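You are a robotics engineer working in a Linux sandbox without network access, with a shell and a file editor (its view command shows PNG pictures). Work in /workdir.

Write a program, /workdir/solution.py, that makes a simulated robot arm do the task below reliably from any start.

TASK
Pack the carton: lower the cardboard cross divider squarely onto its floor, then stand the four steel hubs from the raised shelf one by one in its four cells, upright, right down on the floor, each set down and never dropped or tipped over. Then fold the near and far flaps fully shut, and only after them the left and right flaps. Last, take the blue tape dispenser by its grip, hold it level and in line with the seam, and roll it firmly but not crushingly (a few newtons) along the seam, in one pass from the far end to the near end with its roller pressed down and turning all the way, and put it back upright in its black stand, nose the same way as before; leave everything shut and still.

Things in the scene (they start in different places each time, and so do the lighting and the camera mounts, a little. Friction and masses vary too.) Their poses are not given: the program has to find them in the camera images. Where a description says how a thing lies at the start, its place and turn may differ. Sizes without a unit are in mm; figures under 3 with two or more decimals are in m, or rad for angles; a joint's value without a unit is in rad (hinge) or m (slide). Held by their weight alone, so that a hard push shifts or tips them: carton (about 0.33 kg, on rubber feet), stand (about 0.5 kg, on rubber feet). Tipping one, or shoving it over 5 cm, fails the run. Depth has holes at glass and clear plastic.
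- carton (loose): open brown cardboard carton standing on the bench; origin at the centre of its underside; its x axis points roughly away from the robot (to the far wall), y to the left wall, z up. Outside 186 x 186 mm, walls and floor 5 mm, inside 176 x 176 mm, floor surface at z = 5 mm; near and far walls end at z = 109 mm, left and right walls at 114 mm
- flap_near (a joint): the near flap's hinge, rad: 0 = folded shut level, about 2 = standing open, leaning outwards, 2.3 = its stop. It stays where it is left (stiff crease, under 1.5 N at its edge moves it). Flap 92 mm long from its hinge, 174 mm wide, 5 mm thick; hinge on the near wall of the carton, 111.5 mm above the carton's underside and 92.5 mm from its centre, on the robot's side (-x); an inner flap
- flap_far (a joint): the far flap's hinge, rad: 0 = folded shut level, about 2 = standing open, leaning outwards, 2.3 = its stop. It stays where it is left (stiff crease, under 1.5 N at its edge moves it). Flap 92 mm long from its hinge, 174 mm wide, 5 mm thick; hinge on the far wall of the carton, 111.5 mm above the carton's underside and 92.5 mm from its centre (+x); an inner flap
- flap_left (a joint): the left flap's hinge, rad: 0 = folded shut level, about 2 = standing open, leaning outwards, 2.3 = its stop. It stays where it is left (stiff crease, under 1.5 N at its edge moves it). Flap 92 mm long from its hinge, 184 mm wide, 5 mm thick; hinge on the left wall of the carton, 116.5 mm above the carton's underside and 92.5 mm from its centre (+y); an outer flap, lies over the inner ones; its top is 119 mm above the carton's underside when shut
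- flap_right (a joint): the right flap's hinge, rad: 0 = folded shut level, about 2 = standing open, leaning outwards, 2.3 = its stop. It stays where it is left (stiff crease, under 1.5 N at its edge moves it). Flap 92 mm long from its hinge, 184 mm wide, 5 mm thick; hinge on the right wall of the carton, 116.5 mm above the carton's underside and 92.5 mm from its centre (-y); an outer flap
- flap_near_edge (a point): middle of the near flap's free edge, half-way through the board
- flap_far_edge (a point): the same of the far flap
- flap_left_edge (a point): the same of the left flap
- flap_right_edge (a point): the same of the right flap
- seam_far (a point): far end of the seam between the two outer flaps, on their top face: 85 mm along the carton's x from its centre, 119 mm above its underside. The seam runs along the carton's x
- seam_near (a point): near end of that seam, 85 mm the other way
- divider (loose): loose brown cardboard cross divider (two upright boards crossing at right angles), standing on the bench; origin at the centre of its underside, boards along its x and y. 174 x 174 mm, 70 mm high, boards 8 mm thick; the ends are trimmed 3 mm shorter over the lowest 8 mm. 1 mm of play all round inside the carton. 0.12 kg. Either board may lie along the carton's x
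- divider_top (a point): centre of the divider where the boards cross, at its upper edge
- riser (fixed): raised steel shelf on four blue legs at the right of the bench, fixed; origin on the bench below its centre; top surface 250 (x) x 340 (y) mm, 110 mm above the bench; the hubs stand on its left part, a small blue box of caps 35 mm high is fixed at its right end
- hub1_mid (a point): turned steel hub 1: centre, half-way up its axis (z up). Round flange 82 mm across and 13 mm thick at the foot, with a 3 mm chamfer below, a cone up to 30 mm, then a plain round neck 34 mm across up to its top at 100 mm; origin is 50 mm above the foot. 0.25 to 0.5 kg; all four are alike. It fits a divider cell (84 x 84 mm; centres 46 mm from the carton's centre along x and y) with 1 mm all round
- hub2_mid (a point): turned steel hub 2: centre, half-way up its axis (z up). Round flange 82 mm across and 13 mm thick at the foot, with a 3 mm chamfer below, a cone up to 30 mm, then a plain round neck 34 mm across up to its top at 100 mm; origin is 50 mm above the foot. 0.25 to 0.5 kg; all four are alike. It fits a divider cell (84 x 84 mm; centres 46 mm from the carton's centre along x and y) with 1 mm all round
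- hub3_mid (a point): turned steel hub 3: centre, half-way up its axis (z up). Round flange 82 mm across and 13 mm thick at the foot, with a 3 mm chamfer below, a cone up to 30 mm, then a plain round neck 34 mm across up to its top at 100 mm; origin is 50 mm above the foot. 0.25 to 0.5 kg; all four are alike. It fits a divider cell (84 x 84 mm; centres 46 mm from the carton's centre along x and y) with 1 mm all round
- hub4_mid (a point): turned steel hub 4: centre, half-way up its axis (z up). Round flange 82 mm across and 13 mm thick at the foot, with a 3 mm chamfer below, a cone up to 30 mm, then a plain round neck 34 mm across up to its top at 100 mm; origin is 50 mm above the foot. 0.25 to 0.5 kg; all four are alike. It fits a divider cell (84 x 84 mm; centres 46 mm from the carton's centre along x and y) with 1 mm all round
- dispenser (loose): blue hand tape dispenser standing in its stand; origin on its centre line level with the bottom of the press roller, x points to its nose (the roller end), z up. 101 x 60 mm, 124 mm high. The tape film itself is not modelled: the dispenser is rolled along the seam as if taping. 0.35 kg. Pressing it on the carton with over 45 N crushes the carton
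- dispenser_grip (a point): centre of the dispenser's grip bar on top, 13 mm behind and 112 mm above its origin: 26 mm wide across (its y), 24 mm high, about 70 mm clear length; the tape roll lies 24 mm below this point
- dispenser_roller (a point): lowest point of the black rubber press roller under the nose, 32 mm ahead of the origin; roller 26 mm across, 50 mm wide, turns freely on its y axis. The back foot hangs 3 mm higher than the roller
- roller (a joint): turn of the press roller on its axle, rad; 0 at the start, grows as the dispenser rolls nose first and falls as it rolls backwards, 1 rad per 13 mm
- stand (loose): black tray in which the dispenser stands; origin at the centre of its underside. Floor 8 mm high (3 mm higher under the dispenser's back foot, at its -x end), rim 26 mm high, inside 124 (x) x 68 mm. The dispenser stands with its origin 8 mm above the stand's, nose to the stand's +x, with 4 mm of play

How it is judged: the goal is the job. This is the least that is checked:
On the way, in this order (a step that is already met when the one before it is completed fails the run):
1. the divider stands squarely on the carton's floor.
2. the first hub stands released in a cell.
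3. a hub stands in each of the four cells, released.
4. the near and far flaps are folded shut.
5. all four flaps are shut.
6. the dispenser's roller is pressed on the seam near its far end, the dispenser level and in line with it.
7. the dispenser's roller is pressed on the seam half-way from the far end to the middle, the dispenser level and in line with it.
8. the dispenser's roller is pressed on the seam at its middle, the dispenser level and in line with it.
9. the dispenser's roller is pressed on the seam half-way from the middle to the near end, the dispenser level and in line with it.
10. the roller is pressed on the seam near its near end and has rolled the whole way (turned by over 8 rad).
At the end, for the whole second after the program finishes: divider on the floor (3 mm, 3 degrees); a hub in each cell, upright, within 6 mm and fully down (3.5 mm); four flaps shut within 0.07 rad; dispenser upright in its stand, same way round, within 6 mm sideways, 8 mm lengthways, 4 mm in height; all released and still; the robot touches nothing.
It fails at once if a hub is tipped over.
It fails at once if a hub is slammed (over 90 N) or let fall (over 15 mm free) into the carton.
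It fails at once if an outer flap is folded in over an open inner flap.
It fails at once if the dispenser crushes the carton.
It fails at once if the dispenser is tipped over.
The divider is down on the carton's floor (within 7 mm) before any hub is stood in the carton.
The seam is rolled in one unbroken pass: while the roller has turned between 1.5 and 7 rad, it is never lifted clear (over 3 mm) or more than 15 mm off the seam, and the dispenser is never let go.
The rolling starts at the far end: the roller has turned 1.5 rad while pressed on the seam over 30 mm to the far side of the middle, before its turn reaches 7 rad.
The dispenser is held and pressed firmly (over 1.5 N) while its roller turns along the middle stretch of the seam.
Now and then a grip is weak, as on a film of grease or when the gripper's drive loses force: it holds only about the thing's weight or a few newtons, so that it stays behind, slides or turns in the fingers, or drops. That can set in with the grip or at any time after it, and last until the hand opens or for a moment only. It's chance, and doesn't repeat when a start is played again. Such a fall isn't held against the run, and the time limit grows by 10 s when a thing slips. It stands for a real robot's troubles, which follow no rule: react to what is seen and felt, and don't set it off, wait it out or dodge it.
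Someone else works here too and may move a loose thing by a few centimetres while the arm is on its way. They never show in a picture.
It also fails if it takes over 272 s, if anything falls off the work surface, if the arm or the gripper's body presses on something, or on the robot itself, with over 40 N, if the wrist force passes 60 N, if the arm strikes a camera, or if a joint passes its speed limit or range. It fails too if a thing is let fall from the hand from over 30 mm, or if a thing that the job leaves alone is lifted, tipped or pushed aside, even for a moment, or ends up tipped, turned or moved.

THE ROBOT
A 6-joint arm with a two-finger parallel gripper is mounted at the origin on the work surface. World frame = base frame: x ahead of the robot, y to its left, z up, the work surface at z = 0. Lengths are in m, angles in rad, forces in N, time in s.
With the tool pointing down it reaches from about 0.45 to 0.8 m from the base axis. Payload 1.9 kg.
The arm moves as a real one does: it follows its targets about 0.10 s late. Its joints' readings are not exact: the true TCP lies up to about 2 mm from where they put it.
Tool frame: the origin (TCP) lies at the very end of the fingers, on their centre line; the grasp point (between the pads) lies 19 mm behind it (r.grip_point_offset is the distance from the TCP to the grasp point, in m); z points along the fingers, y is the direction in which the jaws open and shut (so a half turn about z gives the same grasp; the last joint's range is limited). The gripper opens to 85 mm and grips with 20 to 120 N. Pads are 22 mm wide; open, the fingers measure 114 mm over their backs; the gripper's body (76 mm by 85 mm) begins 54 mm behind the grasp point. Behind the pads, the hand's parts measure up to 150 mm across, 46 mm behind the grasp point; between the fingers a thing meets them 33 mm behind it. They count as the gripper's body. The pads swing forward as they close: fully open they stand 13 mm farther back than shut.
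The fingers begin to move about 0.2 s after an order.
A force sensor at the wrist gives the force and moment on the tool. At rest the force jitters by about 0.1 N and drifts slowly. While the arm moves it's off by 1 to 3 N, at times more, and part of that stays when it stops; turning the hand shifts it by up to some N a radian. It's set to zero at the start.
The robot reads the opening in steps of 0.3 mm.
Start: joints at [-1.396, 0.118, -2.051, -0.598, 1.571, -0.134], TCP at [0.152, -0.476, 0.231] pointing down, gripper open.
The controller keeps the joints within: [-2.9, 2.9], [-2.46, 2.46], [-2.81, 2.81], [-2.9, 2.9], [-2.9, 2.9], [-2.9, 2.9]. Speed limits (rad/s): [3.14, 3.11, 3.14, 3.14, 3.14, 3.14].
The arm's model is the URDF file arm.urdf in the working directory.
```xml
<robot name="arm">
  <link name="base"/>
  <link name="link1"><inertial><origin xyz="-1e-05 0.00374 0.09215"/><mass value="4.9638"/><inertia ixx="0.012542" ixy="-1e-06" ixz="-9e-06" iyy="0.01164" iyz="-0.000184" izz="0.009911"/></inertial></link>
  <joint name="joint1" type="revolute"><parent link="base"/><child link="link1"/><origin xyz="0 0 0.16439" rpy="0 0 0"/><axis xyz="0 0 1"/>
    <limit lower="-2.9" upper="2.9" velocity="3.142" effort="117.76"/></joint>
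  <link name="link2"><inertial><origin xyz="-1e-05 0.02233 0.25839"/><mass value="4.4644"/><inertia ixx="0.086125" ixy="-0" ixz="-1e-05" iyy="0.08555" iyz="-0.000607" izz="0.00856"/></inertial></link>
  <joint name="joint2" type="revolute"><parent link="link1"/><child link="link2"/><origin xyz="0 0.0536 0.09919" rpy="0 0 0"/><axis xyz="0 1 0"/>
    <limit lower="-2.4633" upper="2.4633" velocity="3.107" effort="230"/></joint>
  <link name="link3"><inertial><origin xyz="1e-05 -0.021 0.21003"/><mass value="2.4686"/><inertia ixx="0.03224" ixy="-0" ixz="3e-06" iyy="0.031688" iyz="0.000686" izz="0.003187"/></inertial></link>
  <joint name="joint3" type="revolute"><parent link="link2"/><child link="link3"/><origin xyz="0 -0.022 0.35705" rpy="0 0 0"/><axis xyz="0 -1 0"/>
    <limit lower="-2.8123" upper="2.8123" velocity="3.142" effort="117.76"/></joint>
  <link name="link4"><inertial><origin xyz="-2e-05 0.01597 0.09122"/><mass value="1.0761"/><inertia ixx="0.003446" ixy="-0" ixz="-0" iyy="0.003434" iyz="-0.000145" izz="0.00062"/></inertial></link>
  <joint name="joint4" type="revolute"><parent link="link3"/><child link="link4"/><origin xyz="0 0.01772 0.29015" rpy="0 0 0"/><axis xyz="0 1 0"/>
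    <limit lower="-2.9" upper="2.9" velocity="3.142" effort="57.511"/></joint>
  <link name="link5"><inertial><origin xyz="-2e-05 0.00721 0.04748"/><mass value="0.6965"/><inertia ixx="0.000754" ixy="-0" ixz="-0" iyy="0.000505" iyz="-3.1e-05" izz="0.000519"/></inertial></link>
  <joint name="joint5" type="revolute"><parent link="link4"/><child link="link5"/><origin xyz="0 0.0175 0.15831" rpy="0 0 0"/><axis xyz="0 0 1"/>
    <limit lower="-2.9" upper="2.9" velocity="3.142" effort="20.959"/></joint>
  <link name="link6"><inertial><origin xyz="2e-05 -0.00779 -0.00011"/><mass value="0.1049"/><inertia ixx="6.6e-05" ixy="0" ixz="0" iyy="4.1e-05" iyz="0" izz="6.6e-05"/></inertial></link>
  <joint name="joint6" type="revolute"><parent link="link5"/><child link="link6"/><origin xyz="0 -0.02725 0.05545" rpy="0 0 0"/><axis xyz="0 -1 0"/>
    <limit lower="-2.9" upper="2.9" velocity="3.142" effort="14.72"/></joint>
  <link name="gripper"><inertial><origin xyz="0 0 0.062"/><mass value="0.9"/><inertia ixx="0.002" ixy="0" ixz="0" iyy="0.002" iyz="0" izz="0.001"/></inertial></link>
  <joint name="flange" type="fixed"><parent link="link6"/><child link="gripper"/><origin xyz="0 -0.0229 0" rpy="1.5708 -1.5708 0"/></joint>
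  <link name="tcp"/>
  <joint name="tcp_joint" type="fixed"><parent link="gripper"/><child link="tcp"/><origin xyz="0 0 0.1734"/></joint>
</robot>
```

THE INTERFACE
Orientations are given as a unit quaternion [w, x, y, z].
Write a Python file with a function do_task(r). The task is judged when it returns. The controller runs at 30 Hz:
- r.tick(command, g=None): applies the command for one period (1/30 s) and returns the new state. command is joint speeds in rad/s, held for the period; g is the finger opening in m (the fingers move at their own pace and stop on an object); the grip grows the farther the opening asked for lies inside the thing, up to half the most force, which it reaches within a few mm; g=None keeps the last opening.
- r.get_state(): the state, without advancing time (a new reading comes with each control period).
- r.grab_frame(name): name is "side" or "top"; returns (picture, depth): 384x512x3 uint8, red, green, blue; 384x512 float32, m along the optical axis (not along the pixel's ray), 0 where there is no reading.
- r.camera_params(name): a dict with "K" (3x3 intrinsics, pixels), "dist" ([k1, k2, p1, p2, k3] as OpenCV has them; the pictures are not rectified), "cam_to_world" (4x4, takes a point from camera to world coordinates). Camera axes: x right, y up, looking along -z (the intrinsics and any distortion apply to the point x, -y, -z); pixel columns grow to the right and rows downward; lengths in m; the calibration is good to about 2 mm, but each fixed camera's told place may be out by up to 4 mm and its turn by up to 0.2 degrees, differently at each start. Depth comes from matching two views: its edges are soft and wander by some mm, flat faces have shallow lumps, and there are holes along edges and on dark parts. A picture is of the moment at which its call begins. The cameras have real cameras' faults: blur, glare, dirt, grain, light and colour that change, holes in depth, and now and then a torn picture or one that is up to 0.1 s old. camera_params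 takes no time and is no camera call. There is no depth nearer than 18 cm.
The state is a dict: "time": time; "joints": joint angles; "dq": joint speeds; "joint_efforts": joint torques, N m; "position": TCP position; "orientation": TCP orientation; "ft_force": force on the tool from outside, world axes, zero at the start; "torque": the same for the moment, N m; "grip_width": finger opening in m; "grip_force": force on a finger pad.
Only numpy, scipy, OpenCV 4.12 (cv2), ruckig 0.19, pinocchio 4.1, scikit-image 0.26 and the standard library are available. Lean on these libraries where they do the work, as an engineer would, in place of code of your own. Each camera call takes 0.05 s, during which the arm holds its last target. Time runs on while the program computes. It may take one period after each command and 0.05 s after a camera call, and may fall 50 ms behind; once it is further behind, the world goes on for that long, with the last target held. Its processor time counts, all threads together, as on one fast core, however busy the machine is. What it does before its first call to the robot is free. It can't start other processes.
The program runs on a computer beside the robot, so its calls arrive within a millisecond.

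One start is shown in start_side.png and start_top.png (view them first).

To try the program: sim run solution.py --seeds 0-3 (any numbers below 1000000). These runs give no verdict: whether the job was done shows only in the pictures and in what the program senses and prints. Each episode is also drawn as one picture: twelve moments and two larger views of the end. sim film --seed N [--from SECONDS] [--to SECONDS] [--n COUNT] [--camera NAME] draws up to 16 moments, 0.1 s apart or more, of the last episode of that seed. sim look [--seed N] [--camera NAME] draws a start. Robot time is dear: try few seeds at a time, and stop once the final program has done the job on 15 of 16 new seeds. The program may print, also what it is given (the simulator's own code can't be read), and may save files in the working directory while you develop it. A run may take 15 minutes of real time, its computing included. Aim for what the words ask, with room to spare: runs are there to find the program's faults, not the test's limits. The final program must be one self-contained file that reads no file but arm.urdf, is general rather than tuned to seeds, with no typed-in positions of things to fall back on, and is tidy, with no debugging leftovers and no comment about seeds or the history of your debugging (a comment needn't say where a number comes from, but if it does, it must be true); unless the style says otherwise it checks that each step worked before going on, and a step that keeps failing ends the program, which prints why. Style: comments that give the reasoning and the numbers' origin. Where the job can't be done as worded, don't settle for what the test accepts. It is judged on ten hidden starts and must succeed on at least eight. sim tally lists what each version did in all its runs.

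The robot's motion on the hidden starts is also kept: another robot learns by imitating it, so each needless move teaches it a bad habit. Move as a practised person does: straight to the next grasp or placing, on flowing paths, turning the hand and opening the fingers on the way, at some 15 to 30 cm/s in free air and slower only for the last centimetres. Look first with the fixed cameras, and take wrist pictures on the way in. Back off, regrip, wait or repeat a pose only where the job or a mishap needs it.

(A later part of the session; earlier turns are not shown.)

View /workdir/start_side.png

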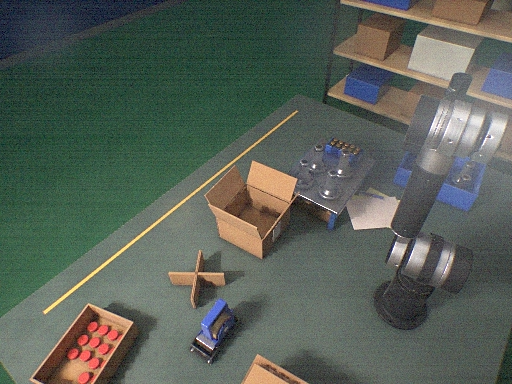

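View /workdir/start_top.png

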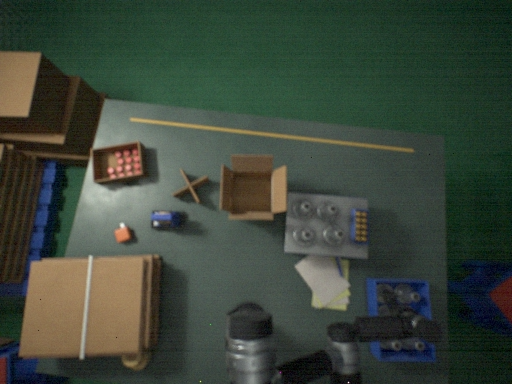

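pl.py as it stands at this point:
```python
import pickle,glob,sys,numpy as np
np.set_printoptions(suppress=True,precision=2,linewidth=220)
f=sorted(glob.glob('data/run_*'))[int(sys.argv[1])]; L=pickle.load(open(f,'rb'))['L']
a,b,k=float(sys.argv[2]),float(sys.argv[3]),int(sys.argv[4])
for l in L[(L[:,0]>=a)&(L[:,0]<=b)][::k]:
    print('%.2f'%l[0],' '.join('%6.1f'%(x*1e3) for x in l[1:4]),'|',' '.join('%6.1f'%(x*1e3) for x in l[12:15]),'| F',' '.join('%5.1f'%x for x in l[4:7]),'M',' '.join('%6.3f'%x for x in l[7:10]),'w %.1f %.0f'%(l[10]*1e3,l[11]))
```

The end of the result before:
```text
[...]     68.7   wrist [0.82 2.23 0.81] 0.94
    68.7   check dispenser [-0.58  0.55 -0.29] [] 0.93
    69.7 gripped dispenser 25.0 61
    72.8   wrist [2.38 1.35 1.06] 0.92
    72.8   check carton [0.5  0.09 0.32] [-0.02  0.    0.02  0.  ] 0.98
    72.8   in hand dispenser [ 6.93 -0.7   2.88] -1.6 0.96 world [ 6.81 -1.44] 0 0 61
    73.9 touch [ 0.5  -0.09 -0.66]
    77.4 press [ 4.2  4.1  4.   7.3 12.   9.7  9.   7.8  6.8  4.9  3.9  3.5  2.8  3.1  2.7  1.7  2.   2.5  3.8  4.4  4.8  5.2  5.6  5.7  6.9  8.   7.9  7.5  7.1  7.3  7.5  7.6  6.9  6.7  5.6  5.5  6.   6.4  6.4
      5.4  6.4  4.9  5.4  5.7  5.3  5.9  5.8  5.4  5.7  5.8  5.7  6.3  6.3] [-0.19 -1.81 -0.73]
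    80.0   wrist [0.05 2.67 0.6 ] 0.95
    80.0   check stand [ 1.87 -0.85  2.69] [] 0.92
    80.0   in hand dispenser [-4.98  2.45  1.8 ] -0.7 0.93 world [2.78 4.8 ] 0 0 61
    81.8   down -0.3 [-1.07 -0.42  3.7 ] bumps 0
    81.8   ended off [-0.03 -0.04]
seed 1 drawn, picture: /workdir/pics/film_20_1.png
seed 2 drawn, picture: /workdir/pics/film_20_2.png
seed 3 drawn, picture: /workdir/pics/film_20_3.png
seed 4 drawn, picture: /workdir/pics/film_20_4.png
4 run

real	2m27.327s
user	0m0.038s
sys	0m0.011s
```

```bash
cd /workdir; python3 pl.py 2 17.7 20.6 2; echo; python3 pl.py 0 71.3 74.5 3; echo;  python3 pl.py 3 20.2 24.2 2
```

```text
17.70  497.1 -365.0  271.2 |  499.1 -359.9  279.9 | F  -0.3  -1.8  -3.8 M -0.130  0.051 -0.000 w 32.8 60
17.77  497.4 -362.0  280.6 |  500.6 -353.9  286.9 | F  -1.2  -1.8  -4.9 M -0.103  0.032  0.008 w 32.8 60
17.83  498.5 -355.9  286.9 |  502.5 -345.5  291.9 | F  -0.2  -0.6  -3.6 M -0.132  0.053  0.007 w 32.8 60
17.90  501.2 -346.9  292.0 |  505.2 -334.2  294.6 | F  -1.2  -2.1  -4.0 M -0.100  0.073  0.004 w 32.8 60
17.97  505.5 -335.0  296.4 |  508.6 -319.6  295.0 | F  -0.7  -1.7  -2.9 M -0.173 -0.048 -0.001 w 32.8 60
18.03  509.0 -319.1  296.8 |  512.4 -303.5  295.0 | F  -0.8  -2.0  -2.4 M -0.037 -0.003  0.001 w 32.8 60
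18.10  512.1 -301.8  295.3 |  516.2 -287.3  295.0 | F  -0.0   0.9  -5.4 M  0.033  0.033  0.006 w 32.8 60
18.17  515.8 -285.2  294.8 |  520.0 -271.1  295.0 | F   0.8  -0.9  -4.5 M  0.010  0.003 -0.000 w 32.8 60
18.23  519.8 -268.9  294.9 |  523.8 -255.0  295.0 | F   1.2  -0.6  -4.7 M  0.009 -0.013 -0.010 w 32.8 60
18.30  523.7 -252.7  295.1 |  527.6 -238.8  295.0 | F   0.1   0.2  -3.5 M -0.002 -0.003  0.018 w 32.8 60
18.37  527.5 -236.6  295.1 |  531.4 -222.7  295.0 | F   0.5  -1.0  -3.5 M  0.003 -0.009  0.005 w 32.8 60
18.43  531.3 -220.4  295.1 |  535.2 -206.5  295.0 | F   0.5   0.6  -3.5 M  0.023 -0.005 -0.000 w 32.8 60
18.50  535.1 -204.3  295.1 |  539.0 -190.4  295.0 | F   0.8   1.3  -5.1 M  0.005 -0.005  0.006 w 32.8 60
18.57  539.0 -188.1  295.1 |  542.8 -174.2  295.0 | F  -0.0   1.0  -5.4 M  0.003 -0.002  0.001 w 32.8 60
18.63  542.8 -172.0  295.1 |  546.6 -158.0  295.0 | F  -0.1   0.2  -4.6 M  0.013  0.009 -0.000 w 32.8 60
18.70  546.6 -155.9  295.1 |  550.4 -141.9  295.0 | F   0.3  -1.0  -3.3 M -0.001 -0.010 -0.001 w 32.8 60
18.77  550.4 -139.7  295.1 |  554.2 -125.7  295.0 | F   1.0   0.4  -3.9 M  0.006 -0.014  0.007 w 32.8 60
18.83  554.2 -123.6  295.1 |  558.0 -109.6  295.0 | F   1.3   0.3  -5.3 M -0.013 -0.018  0.004 w 32.8 60
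18.90  557.6 -107.3  295.1 |  561.8  -93.4  295.0 | F   0.7  -0.5  -5.0 M  0.005 -0.019  0.008 w 32.8 60
18.97  560.5  -91.0  295.1 |  565.6  -77.3  295.0 | F  -0.1   0.5  -5.3 M  0.016  0.035 -0.003 w 32.8 60
19.03  564.0  -74.8  295.6 |  569.4  -61.1  295.0 | F  -0.9   0.3  -5.6 M  0.006  0.032 -0.013 w 32.8 60
19.10  568.1  -58.8  296.2 |  573.2  -44.9  295.0 | F   0.8  -1.0  -4.7 M  0.010  0.005  0.013 w 32.8 60
19.17  572.4  -42.8  296.7 |  577.0  -28.8  295.0 | F  -0.5   0.1  -3.7 M  0.017  0.003 -0.006 w 32.8 60
19.23  576.5  -26.7  297.0 |  580.8  -12.6  295.0 | F  -0.3  -1.3  -3.9 M  0.003 -0.003 -0.005 w 32.8 60
19.30  580.3  -10.6  296.9 |  584.6    3.5  295.0 | F   0.1  -0.8  -4.3 M  0.007 -0.001  0.005 w 32.8 60
19.37  584.1    5.5  296.9 |  588.4   19.7  295.0 | F  -0.1   0.5  -4.8 M  0.013  0.008 -0.011 w 32.8 60
19.43  587.9   21.7  296.9 |  592.2   35.8  295.0 | F  -0.7   0.4  -6.0 M  0.014  0.001  0.005 w 32.8 60
19.50  591.7   37.8  296.9 |  596.1   52.0  295.0 | F   0.6  -0.6  -5.2 M  0.003  0.015 -0.012 w 32.8 60
19.57  595.6   53.9  296.9 |  599.9   68.2  295.0 | F   0.4  -0.9  -4.8 M  0.004  0.006  0.009 w 32.8 60
19.63  599.4   70.0  296.9 |  603.7   84.3  295.0 | F   0.4  -1.5  -4.9 M  0.014  0.009  0.004 w 32.8 60
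19.70  603.2   86.1  296.9 |  607.5  100.5  294.6 | F  -0.6  -0.3  -4.5 M  0.005  0.019  0.010 w 32.8 60
19.77  607.2  102.2  296.4 |  611.1  116.1  292.6 | F  -0.1  -0.2  -3.3 M  0.041 -0.013  0.007 w 32.8 60
19.83  610.8  117.1  294.4 |  614.1  128.6  289.0 | F   0.4  -0.3  -3.3 M  0.120 -0.072  0.011 w 32.8 60
19.90  612.7  129.2  289.6 |  616.1  137.4  283.9 | F  -1.8   1.6  -4.2 M  0.144  0.021  0.011 w 32.8 60
19.97  614.8  137.7  283.7 |  617.3  142.5  277.8 | F  -1.0   0.8  -6.1 M  0.149  0.079 -0.005 w 32.8 60
20.03  617.6  142.8  278.8 |  617.9  144.8  270.5 | F  -0.0   0.8  -2.9 M  0.120 -0.052  0.006 w 32.8 60
20.10  619.1  144.7  272.2 |  617.9  144.9  261.5 | F   0.3   0.6  -3.5 M  0.074 -0.037  0.009 w 32.8 60
20.17  618.9  144.8  263.4 |  617.9  144.9  254.2 | F   0.3  -0.4  -4.5 M -0.013 -0.013  0.008 w 32.8 60
20.28  617.7  144.7  251.7 |  617.9  144.9  250.0 | F  -0.1  -0.2  -6.0 M  0.001  0.019  0.004 w 32.8 60
20.35  617.6  144.7  249.8 |  615.9  143.8  245.8 | F   0.2  -0.5  -3.6 M  0.008 -0.000  0.003 w 32.8 60
20.42  616.6  144.5  246.4 |  613.2  142.5  239.7 | F   0.2  -0.1  -2.7 M  0.025 -0.072 -0.004 w 32.8 60
20.48  613.9  144.2  240.2 |  612.1  141.9  231.6 | F  -0.7   0.8  -3.6 M  0.022  0.078  0.000 w 32.8 60
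20.55  612.5  144.0  232.6 |  612.1  141.9  221.9 | F  -0.6   0.0  -4.0 M  0.020  0.069  0.007 w 32.8 60

71.30  586.0  338.9  102.2 |  586.3  339.0  103.0 | F  -0.2  -0.3   0.0 M -0.002  0.010  0.011 w 51.9 0
71.40  586.2  339.0  102.5 |  586.3  339.0  103.0 | F  -0.0  -0.1   0.3 M -0.001  0.006  0.005 w 43.6 0
71.50  586.2  339.0  102.5 |  586.3  339.0  103.0 | F   0.0  -0.1   0.4 M -0.003  0.003 -0.000 w 28.8 0
71.60  586.4  339.1  102.7 |  586.3  339.0  103.0 | F  -0.7  -0.7   3.0 M -0.153  0.301 -0.012 w 25.0 62
71.70  586.3  339.1  102.9 |  586.3  339.0  106.4 | F   0.5  -0.1  -3.6 M  0.033 -0.003 -0.003 w 25.0 61
71.80  584.4  338.2  106.5 |  586.3  339.0  116.7 | F  -0.5  -0.7  -4.7 M -0.019  0.044 -0.014 w 25.0 61
71.90  584.2  338.1  120.0 |  586.3  339.0  133.9 | F   0.8  -0.0  -2.6 M  0.003  0.001 -0.011 w 25.3 42
72.00  584.7  338.4  141.1 |  586.3  339.0  157.4 | F   0.7  -0.6  -5.3 M  0.035  0.010  0.007 w 25.0 67
72.10  585.2  338.6  166.3 |  586.3  339.0  182.2 | F  -0.3  -0.3  -2.2 M -0.010 -0.015 -0.006 w 25.0 67
72.20  585.5  338.7  191.9 |  586.3  339.0  207.0 | F   0.4  -0.5  -4.1 M -0.005 -0.008 -0.003 w 25.0 67
72.30  585.7  338.8  216.5 |  586.4  338.6  229.8 | F   0.8   0.2  -3.9 M  0.005  0.011 -0.012 w 25.0 67
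72.40  585.8  338.8  237.3 |  587.7  334.5  245.5 | F  -0.6  -0.9  -2.7 M  0.049  0.015 -0.001 w 25.0 67
72.50  586.5  335.3  250.5 |  590.1  326.7  255.4 | F  -1.4   0.9  -2.1 M  0.067  0.029 -0.006 w 25.0 67
72.60  589.2  326.0  257.8 |  594.0  314.2  260.5 | F  -1.7   1.4  -2.5 M  0.073  0.032  0.006 w 25.0 67
72.70  595.1  311.7  262.7 |  599.6  296.2  261.0 | F   1.1   1.2  -2.6 M  0.087 -0.040 -0.010 w 25.0 67
72.80  600.6  292.5  262.4 |  605.6  276.8  261.0 | F  -1.2   1.1  -1.8 M -0.004  0.001 -0.004 w 25.0 67
72.90  606.1  272.4  261.2 |  611.7  257.3  261.0 | F   0.1  -0.6  -3.2 M -0.009  0.000 -0.006 w 25.0 67
73.00  612.5  252.9  261.3 |  617.7  237.8  261.0 | F  -0.7   0.1  -4.3 M -0.015 -0.011 -0.002 w 25.0 67
73.10  618.7  233.5  261.4 |  623.7  218.4  261.0 | F  -0.3  -0.6  -1.7 M  0.005 -0.009  0.002 w 25.0 67
73.20  624.8  214.1  261.4 |  629.8  198.9  261.0 | F   0.5   1.2  -4.4 M  0.002 -0.012  0.010 w 25.0 67
73.30  631.0  194.6  261.4 |  635.8  179.5  261.0 | F   2.2   0.2  -3.2 M  0.000 -0.009  0.008 w 25.0 67
73.40  636.7  175.1  261.4 |  641.9  160.0  261.0 | F  -0.5   0.8  -2.2 M -0.004 -0.010 -0.004 w 25.0 67
73.50  642.1  155.6  261.8 |  647.9  140.5  261.0 | F   0.8   0.1  -3.8 M -0.010  0.016 -0.009 w 25.0 67
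73.60  648.8  136.3  263.4 |  654.0  121.1  261.0 | F  -1.5   1.6  -2.0 M  0.013 -0.000  0.001 w 25.0 67
73.70  655.3  117.0  263.9 |  660.0  101.6  261.0 | F  -0.2  -0.0  -3.8 M -0.002 -0.016  0.007 w 25.0 67
73.80  661.4   97.6  263.7 |  666.0   82.2  261.0 | F   0.2  -0.3  -2.8 M  0.009  0.010 -0.003 w 25.0 67
73.90  667.6   78.2  263.7 |  672.1   62.7  261.0 | F  -1.4   0.6  -2.6 M  0.005 -0.002 -0.002 w 25.0 67
74.00  673.8   58.8  263.7 |  678.1   43.2  260.9 | F   1.1   0.1  -1.5 M  0.014 -0.008  0.007 w 25.0 67
74.10  680.0   39.5  263.4 |  684.0   24.5  259.5 | F  -0.8  -0.6  -4.0 M -0.029 -0.015  0.023 w 25.0 67
74.20  685.5   22.5  261.3 |  688.2   10.8  256.1 | F   0.7  -1.0  -2.5 M -0.072 -0.079  0.022 w 25.0 67
74.30  687.7   11.3  255.5 |  690.5    3.4  250.5 | F  -0.4   0.2  -3.5 M -0.100  0.013  0.007 w 25.0 67
74.40  690.7    6.4  251.3 |  690.9    2.2  243.3 | F   0.4  -0.3  -2.2 M -0.059 -0.063  0.003 w 25.0 67

20.23  572.7  -67.5  289.3 |  574.8  -61.0  281.0 | F   0.3   1.7  -3.5 M  0.141 -0.046 -0.011 w 32.8 63
20.29  575.6  -61.2  284.0 |  575.9  -57.3  274.4 | F   0.2   1.3  -4.0 M  0.114 -0.067  0.004 w 32.8 63
20.36  576.4  -57.8  276.1 |  576.2  -56.4  266.2 | F  -0.3   1.1  -4.0 M  0.099 -0.025  0.006 w 32.8 63
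20.43  576.5  -56.9  267.2 |  576.2  -56.4  257.5 | F  -0.1  -0.7  -4.3 M  0.042 -0.016  0.005 w 32.8 63
20.49  576.1  -56.8  258.5 |  576.2  -56.4  251.7 | F  -0.6  -0.3  -3.7 M  0.019 -0.015  0.000 w 32.8 63
20.61  575.5  -56.7  250.3 |  575.4  -56.2  248.1 | F   0.3   0.1  -4.5 M  0.021  0.017 -0.001 w 32.8 63
20.68  575.6  -56.7  248.7 |  573.3  -55.6  242.6 | F   0.1  -0.7  -3.0 M -0.014 -0.060  0.013 w 32.8 63
20.74  574.4  -56.4  244.3 |  571.7  -55.1  235.2 | F  -0.9  -0.9  -3.1 M  0.009  0.004 -0.007 w 32.8 63
20.81  572.8  -56.1  236.5 |  571.5  -55.1  225.7 | F  -0.4  -0.3  -3.7 M  0.023  0.040  0.009 w 32.8 63
20.88  572.2  -56.0  226.8 |  571.5  -55.1  216.0 | F  -0.2   0.7  -3.2 M  0.013  0.031 -0.005 w 32.8 63
20.94  572.0  -55.9  216.7 |  571.5  -55.1  206.4 | F   0.8   0.1  -3.1 M  0.003 -0.006  0.002 w 32.8 63
21.01  572.0  -55.9  206.7 |  571.5  -55.1  196.8 | F  -0.1   0.3  -4.6 M -0.006  0.005 -0.006 w 32.8 63
21.07  572.0  -55.9  197.0 |  571.5  -55.1  187.2 | F  -0.3   0.2  -4.3 M  0.013 -0.005  0.015 w 32.8 63
21.14  572.1  -55.9  187.4 |  571.5  -55.1  177.5 | F   0.9   0.4  -3.9 M -0.002 -0.005 -0.011 w 32.8 63
21.21  572.1  -56.0  177.8 |  571.5  -55.1  167.9 | F   1.0  -0.0  -4.3 M -0.002 -0.004 -0.006 w 32.8 63
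21.27  572.2  -55.8  168.3 |  572.3  -54.3  160.1 | F   0.2   0.1  -4.6 M -0.018  0.011 -0.002 w 32.8 63
21.34  572.6  -54.9  160.2 |  573.5  -53.0  153.9 | F  -0.7   0.2  -5.6 M -0.010  0.020 -0.019 w 32.8 63
21.41  573.9  -53.7  153.9 |  574.7  -51.8  147.9 | F  -0.2   0.6  -3.7 M  0.001  0.012  0.004 w 32.8 63
21.48  575.2  -52.5  148.5 |  575.4  -51.0  144.0 | F   0.7   0.9  -3.9 M  0.024 -0.038  0.002 w 32.8 63
21.54  575.8  -51.6  144.2 |  575.5  -51.0  140.6 | F  -0.8   0.3  -4.5 M  0.029 -0.023  0.002 w 32.8 63
21.61  575.9  -51.3  141.0 |  575.5  -51.0  138.1 | F  -0.2  -0.5  -4.0 M -0.136 -0.011 -0.013 w 32.8 63
21.68  575.9  -51.3  138.7 |  575.5  -51.1  136.4 | F  -0.2  -0.8  -3.8 M -0.144  0.003 -0.000 w 32.8 63
21.74  575.9  -51.3  137.1 |  575.5  -51.1  135.1 | F   0.3  -0.8  -3.9 M -0.149 -0.013  0.005 w 32.8 63
21.81  576.0  -51.3  135.9 |  575.5  -51.2  133.9 | F   0.2  -0.7  -3.7 M -0.116 -0.001  0.001 w 32.8 63
21.88  576.1  -51.4  134.7 |  575.5  -51.3  132.7 | F   0.4  -0.4  -3.7 M -0.080 -0.013  0.008 w 32.8 63
21.94  576.1  -51.4  133.5 |  575.6  -51.3  131.5 | F  -0.2  -0.3  -3.8 M -0.087 -0.009  0.001 w 32.8 63
22.01  576.0  -51.4  132.2 |  575.6  -51.3  130.3 | F   0.1  -0.2  -4.1 M -0.104 -0.005 -0.000 w 32.8 63
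22.07  576.1  -51.4  130.7 |  575.6  -51.3  128.5 | F   0.2  -0.4  -4.1 M -0.102 -0.006  0.014 w 32.8 63
22.14  576.1  -51.4  128.9 |  575.6  -51.4  126.1 | F  -0.3  -0.7  -4.1 M -0.048  0.081  0.003 w 32.8 63
22.21  576.1  -51.4  126.3 |  575.6  -51.5  123.0 | F  -0.2  -0.3  -3.9 M -0.042  0.073 -0.000 w 32.8 63
22.27  576.1  -51.4  123.0 |  575.6  -51.5  119.2 | F  -0.5  -0.3  -3.4 M -0.045  0.035  0.001 w 32.8 63
22.34  576.1  -51.4  119.0 |  575.6  -51.5  115.2 | F  -1.0   0.6  -3.4 M -0.076 -0.015  0.018 w 32.8 63
22.41  576.0  -51.3  114.8 |  575.6  -51.5  111.2 | F  -0.4  -0.4  -3.6 M -0.132  0.001  0.011 w 32.8 63
22.48  575.9  -51.3  110.6 |  575.6  -51.5  107.2 | F  -0.6  -0.8  -3.2 M -0.174  0.012  0.004 w 32.8 63
22.54  575.9  -51.3  106.6 |  575.6  -51.6  103.2 | F   0.4  -0.9  -3.1 M -0.169 -0.015  0.004 w 32.8 63
22.61  575.9  -51.3  102.7 |  575.6  -51.7   99.2 | F   0.5  -1.0  -3.4 M -0.151 -0.002  0.003 w 32.8 63
22.68  576.0  -51.3   98.7 |  575.7  -51.8   95.2 | F  -0.1  -1.3  -3.6 M -0.120  0.004  0.011 w 32.8 63
22.74  576.0  -51.4   94.7 |  575.7  -51.9   91.2 | F   1.0  -0.1  -3.8 M -0.108 -0.007 -0.001 w 32.8 63
22.81  576.1  -51.4   90.7 |  575.7  -52.0   87.2 | F  -0.1  -0.6  -4.0 M -0.084 -0.000 -0.006 w 32.8 63
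22.88  576.1  -51.4   86.7 |  575.7  -52.0   83.2 | F  -0.1  -0.4  -4.4 M -0.084  0.007 -0.001 w 32.8 63
22.94  576.1  -51.4   82.7 |  575.8  -52.0   79.2 | F   0.1  -0.6  -2.9 M -0.062  0.035  0.002 w 32.8 63
23.01  576.2  -51.4   78.7 |  575.8  -52.1   75.2 | F   0.5  -0.6  -4.2 M -0.051  0.058  0.005 w 32.8 63
23.07  576.1  -51.4   74.8 |  575.8  -52.1   71.8 | F  -0.0   0.1  -4.5 M -0.072 -0.010  0.002 w 32.8 63
23.14  576.0  -51.4   71.4 |  575.8  -52.1   69.4 | F   0.2  -1.0  -4.0 M -0.117 -0.010  0.002 w 32.8 63
23.21  576.0  -51.3   69.1 |  575.8  -52.1   67.7 | F   0.2  -0.6  -3.9 M -0.131  0.011  0.003 w 32.8 63
23.27  576.8  -51.5   68.7 |  575.8  -52.2   66.6 | F  -7.5   1.4  11.8 M  0.428  1.924 -0.013 w 32.8 65
23.34  576.8  -51.5   68.7 |  575.6  -52.2   68.8 | F  -8.2   1.4  10.9 M  0.520  2.040 -0.012 w 32.8 64
23.41  576.7  -51.5   68.7 |  575.1  -52.3   69.1 | F  -2.1   0.3   5.8 M  0.253  0.825 -0.001 w 32.8 64
23.48  576.5  -51.4   68.8 |  574.8  -52.3   68.7 | F   1.8  -0.6   4.4 M -0.103 -0.144 -0.013 w 32.8 64
23.54  576.4  -51.4   68.8 |  575.2  -52.7   69.0 | F   1.7  -0.6   2.8 M -0.112 -0.126 -0.029 w 32.8 64
23.61  576.4  -51.6   68.9 |  575.5  -53.0   69.3 | F   0.6   1.6   0.5 M  0.373  0.077 -0.028 w 32.8 63
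23.68  576.2  -51.8   68.9 |  575.8  -53.1   69.0 | F   1.7   1.9   2.7 M  0.394 -0.216 -0.029 w 32.8 64
23.74  576.0  -52.1   68.8 |  576.2  -53.3   69.3 | F   2.8   1.9   4.2 M  0.318 -0.421  0.011 w 32.8 64
23.81  575.8  -52.3   68.8 |  576.5  -53.4   68.8 | F   1.5   2.8   4.2 M  0.492 -0.217 -0.014 w 32.8 64
23.88  575.9  -52.5   68.8 |  577.0  -53.3   69.1 | F  -0.8   2.8   3.0 M  0.434  0.206 -0.010 w 32.8 64
23.94  576.1  -52.7   68.8 |  577.5  -53.3   69.4 | F  -0.8   1.2  -0.5 M  0.141  0.181 -0.014 w 32.8 63
24.01  576.5  -53.1   69.0 |  577.5  -53.2   69.2 | F   0.3   0.1  -4.0 M  0.003 -0.017  0.007 w 32.8 63
24.07  576.4  -53.2   69.0 |  577.4  -53.2   72.3 | F   0.5   0.2  -5.0 M -0.015 -0.036  0.003 w 32.8 63
24.14  575.6  -53.1   71.0 |  577.4  -53.1   78.5 | F  -0.3   0.2  -5.7 M  0.022  0.009  0.007 w 32.8 63
```

```bash
cd /workdir; cat > dips.py <<'E'
import pickle,glob,numpy as np
np.set_printoptions(suppress=True,precision=1,linewidth=220)
for n,f in enumerate(sorted(glob.glob('data/run_*'))):
    L=pickle.load(open(f,'rb'))['L']; print('run',n,L[-1,0].round(1))
    shut=(L[:,16]==0)&(L[:,10]>.003)&(L[:,10]<.036)
    for i in range(1,len(L)-1):
        if shut[i] and shut[i-1] and L[i-1,11]>50 and L[i,11]<50:
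            print('  t %.2f z %.0f'%(L[i,0],L[i,3]*1e3),'f',L[i-2:i+14,11].round(),'w',L[[i-2,i+2,min(i+14,len(L)-1)],10]*1e3,'Fz',L[i-2:i+14,6])
E
python3 dips.py; python3 pl.py 3 18 20.2 2 | cut -c1-6,50-;  python3 pl.py 2 22.9 24.2 1
```

```text
run 0 83.9
  t 71.87 z 114 f [61. 61. 48. 42. 41. 39. 67. 67. 67. 67. 67. 67. 67. 67. 67. 67.] w [25.  25.3 25. ] Fz [-4.7 -4.1 -3.8 -2.6 -3.1 -3.5 -5.3 -3.6 -2.8 -2.2 -3.3 -3.4 -4.1 -3.9 -2.9 -3.9]
run 1 82.8
run 2 87.1
run 3 112.8
  t 18.66 z 225 f [61. 61. 48. 30. 27. 63. 63. 63. 63. 63. 63. 63. 63. 63. 63. 63.] w [32.8 33.4 32.8] Fz [-4.8 -4.2 -4.1 -4.  -3.9 -4.1 -3.5 -2.9 -2.9 -3.3 -2.9 -2.9 -3.7 -3.5 -4.9 -4.5]
18.02  | F   0.2  -0.1  -0.0 M  0.011 -0.006 -0.010 w 42.8 0
18.09  | F  -2.3   2.7  10.4 M  0.577  0.510 -0.008 w 33.1 41
18.16  | F   0.3   1.0   2.7 M  0.210 -0.028 -0.004 w 32.8 61
18.23  | F   0.4   0.9   2.5 M  0.173 -0.042 -0.021 w 32.8 61
18.29  | F   0.7  -0.3  -4.2 M -0.078 -0.082  0.005 w 32.8 61
18.36  | F  -0.2   0.6  -5.8 M  0.029  0.025 -0.005 w 32.8 61
18.43  | F  -1.0   0.6  -5.9 M  0.025 -0.000 -0.009 w 32.8 61
18.49  | F   0.8   0.3  -4.1 M -0.019 -0.032  0.006 w 32.8 61
18.56  | F   1.0   0.4  -5.5 M -0.013 -0.027  0.007 w 32.8 61
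18.62  | F   0.2   0.3  -4.2 M  0.011 -0.010 -0.005 w 32.8 61
18.69  | F  -1.0   0.3  -4.0 M -0.021 -0.024  0.017 w 33.4 30
18.76  | F  -1.1  -0.1  -4.1 M  0.027  0.024  0.003 w 32.8 63
18.82  | F  -0.2  -0.8  -2.9 M -0.020 -0.034  0.004 w 32.8 63
18.89  | F   0.3  -0.9  -3.3 M -0.133  0.038  0.009 w 32.8 63
18.96  | F   0.4  -0.4  -2.9 M -0.093  0.033  0.002 w 32.8 63
19.02  | F  -0.4  -1.3  -3.5 M -0.124  0.052  0.002 w 32.8 63
19.09  | F  -0.9  -1.8  -4.5 M -0.119  0.056 -0.003 w 32.8 63
19.16  | F   1.1  -0.9  -4.0 M -0.107 -0.038 -0.003 w 32.8 63
19.23  | F  -0.6  -1.5  -4.4 M -0.025 -0.008  0.010 w 32.8 63
19.29  | F   0.5  -0.3  -4.9 M  0.042  0.020  0.001 w 32.8 63
19.36  | F  -0.3  -1.6  -3.8 M  0.012 -0.005  0.003 w 32.8 63
19.43  | F  -0.8  -1.0  -3.8 M  0.018 -0.008  0.010 w 32.8 63
19.49  | F   0.9  -0.7  -4.6 M  0.014 -0.009 -0.001 w 32.8 63
19.56  | F   1.6   0.7  -4.4 M  0.003  0.001 -0.006 w 32.8 63
19.62  | F   0.0   0.2  -3.7 M  0.004 -0.001  0.001 w 32.8 63
19.69  | F   0.4   0.3  -3.5 M  0.014 -0.014  0.006 w 32.8 63
19.76  | F   1.0  -0.9  -3.1 M -0.000 -0.007 -0.000 w 32.8 63
19.82  | F   1.4  -2.4  -4.3 M  0.008 -0.029 -0.010 w 32.8 63
19.89  | F  -0.3  -0.4  -3.7 M -0.000 -0.035  0.014 w 32.8 63
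19.96  | F  -2.1  -0.7  -3.5 M  0.015  0.024  0.003 w 32.8 63
20.02  | F  -1.0  -0.0  -3.2 M  0.012 -0.002  0.000 w 32.8 63
20.09  | F   0.2   0.1  -4.7 M  0.078 -0.007 -0.005 w 32.8 63
20.16  | F  -0.9   0.7  -5.4 M  0.148  0.011  0.004 w 32.8 63
22.92  617.2  145.5   69.2 |  617.0  145.4   67.7 | F  -0.9  -0.2  -4.2 M  0.036  0.203  0.009 w 32.8 60
22.95  617.2  145.6   68.4 |  617.0  145.4   67.1 | F  -1.3   0.0  -4.5 M  0.043  0.266  0.006 w 32.8 60
22.98  617.2  145.6   67.7 |  617.0  145.4   66.6 | F  -1.8   0.0  -4.0 M  0.044  0.340 -0.009 w 32.8 60
23.02  617.3  145.6   67.2 |  617.0  145.4   66.2 | F  -1.9   0.1  -3.5 M  0.044  0.396 -0.002 w 32.8 60
23.05  617.3  145.6   66.8 |  617.0  145.4   65.8 | F  -2.3   0.1  -3.9 M  0.059  0.450  0.013 w 32.8 60
23.08  617.3  145.6   66.5 |  617.0  145.4   65.5 | F  -2.1   0.2  -3.8 M  0.050  0.467 -0.002 w 32.8 60
23.12  617.3  145.6   66.2 |  617.0  145.4   65.1 | F  -2.1  -0.2  -3.5 M  0.041  0.433  0.006 w 32.8 60
23.15  617.4  145.6   66.0 |  617.0  145.4   64.8 | F  -2.1  -0.1  -3.3 M  0.047  0.440  0.012 w 32.8 60
23.18  617.4  145.6   65.7 |  617.0  145.4   64.5 | F  -1.8  -0.0  -3.4 M  0.037  0.447  0.015 w 32.8 60
23.22  617.5  145.6   65.5 |  617.0  145.4   64.1 | F  -1.7   0.1  -3.4 M  0.050  0.432 -0.003 w 32.8 60
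23.25  617.5  145.6   65.2 |  617.0  145.4   63.8 | F  -2.1  -0.6  -0.5 M -0.002  0.486  0.008 w 32.8 60
23.28  617.7  145.6   65.1 |  617.0  145.4   63.5 | F  -5.6  -1.0   4.4 M -0.007  1.277  0.030 w 32.8 61
23.32  617.9  145.6   65.1 |  617.0  145.4   63.1 | F  -4.9  -1.1   4.9 M  0.038  1.249  0.010 w 32.8 61
23.35  617.9  145.6   65.1 |  617.0  145.4   65.1 | F  -4.9  -1.1   4.2 M  0.003  1.215 -0.009 w 32.8 61
23.38  617.9  145.6   65.1 |  617.0  145.4   65.1 | F  -4.8  -1.1   4.3 M -0.007  1.192 -0.009 w 32.8 61
23.42  617.9  145.6   65.1 |  617.0  145.4   65.1 | F  -4.9  -1.1   4.3 M -0.006  1.219 -0.009 w 32.8 61
23.45  617.9  145.6   65.1 |  617.0  145.4   65.1 | F  -4.9  -1.1   4.4 M -0.013  1.223  0.004 w 32.8 61
23.48  617.9  145.6   65.1 |  617.0  145.4   65.1 | F  -4.9  -1.1   4.3 M -0.009  1.221  0.003 w 32.8 61
23.52  617.9  145.6   65.1 |  617.0  145.4   65.1 | F  -4.9  -1.1   4.3 M -0.001  1.210  0.014 w 32.8 61
23.55  617.9  145.5   65.0 |  617.0  145.4   65.1 | F  -0.1  -4.9  -0.1 M -0.641 -0.006  0.092 w 36.3 0
23.58  617.9  145.5   65.1 |  617.0  145.4   65.1 | F  -2.9  -6.1   7.0 M -0.711  0.447  0.038 w 41.2 0
23.62  617.9  145.5   65.1 |  617.0  145.4   65.1 | F  -2.6  -2.8   3.7 M -0.473  0.218  0.003 w 46.0 0
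23.65  617.8  145.6   65.0 |  617.0  145.4   65.1 | F  -1.6  -1.3   2.4 M -0.189  0.233 -0.016 w 49.5 0
23.68  617.7  145.5   64.9 |  617.0  145.4   65.1 | F  -3.6  -3.3   4.3 M -0.422  0.483  0.050 w 50.0 0
23.72  617.6  145.5   64.9 |  617.0  145.4   65.5 | F  -3.3  -3.1   3.5 M -0.400  0.438  0.068 w 50.0 0
23.75  617.4  145.5   65.0 |  617.0  145.4   66.7 | F  -0.6  -2.4   0.7 M -0.391  0.092  0.036 w 50.0 0
23.78  617.0  145.5   65.4 |  617.0  145.4   68.6 | F   0.0  -1.2  -0.1 M -0.179 -0.026  0.043 w 50.0 0
23.82  616.6  145.5   66.3 |  617.0  145.4   71.3 | F   0.0  -0.5  -0.1 M -0.001 -0.011  0.003 w 50.0 0
23.85  616.2  145.4   68.1 |  617.0  145.4   74.7 | F   0.3  -0.5  -0.3 M  0.008 -0.011  0.006 w 50.0 0
23.88  615.7  145.3   70.6 |  617.0  145.4   78.9 | F   0.1   0.1  -0.9 M  0.017 -0.002  0.005 w 50.0 0
23.92  615.2  145.3   74.0 |  617.0  145.4   83.9 | F  -0.8  -1.1  -0.9 M  0.003  0.006  0.005 w 50.0 0
23.95  614.9  145.2   78.4 |  617.0  145.4   89.6 | F  -0.8  -1.3  -0.9 M  0.009  0.007 -0.008 w 50.0 0
23.98  614.8  145.2   83.7 |  617.0  145.4   96.2 | F  -0.9  -0.8  -1.0 M  0.015  0.000  0.003 w 50.0 0
24.02  614.9  145.2   89.8 |  617.0  145.4  103.4 | F  -0.1  -1.5  -0.8 M  0.006 -0.011 -0.002 w 50.0 0
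24.05  614.9  145.2   96.6 |  617.0  145.4  111.5 | F  -0.2  -1.3  -1.1 M -0.010  0.003 -0.005 w 50.0 0
24.08  615.0  145.3  104.2 |  617.0  145.4  120.3 | F  -0.1  -0.6  -1.2 M  0.004 -0.007  0.023 w 50.0 0
24.12  615.0  145.3  112.5 |  617.0  145.4  129.9 | F   0.9   0.5  -0.8 M  0.003 -0.005  0.001 w 50.0 0
24.15  615.1  145.3  121.6 |  617.0  145.4  139.8 | F   0.0   0.4  -0.9 M -0.004 -0.003 -0.004 w 50.0 0
24.18  615.2  145.3  131.2 |  617.0  145.4  149.7 | F   0.9   0.0   0.0 M  0.008 -0.009  0.001 w 50.0 0
```

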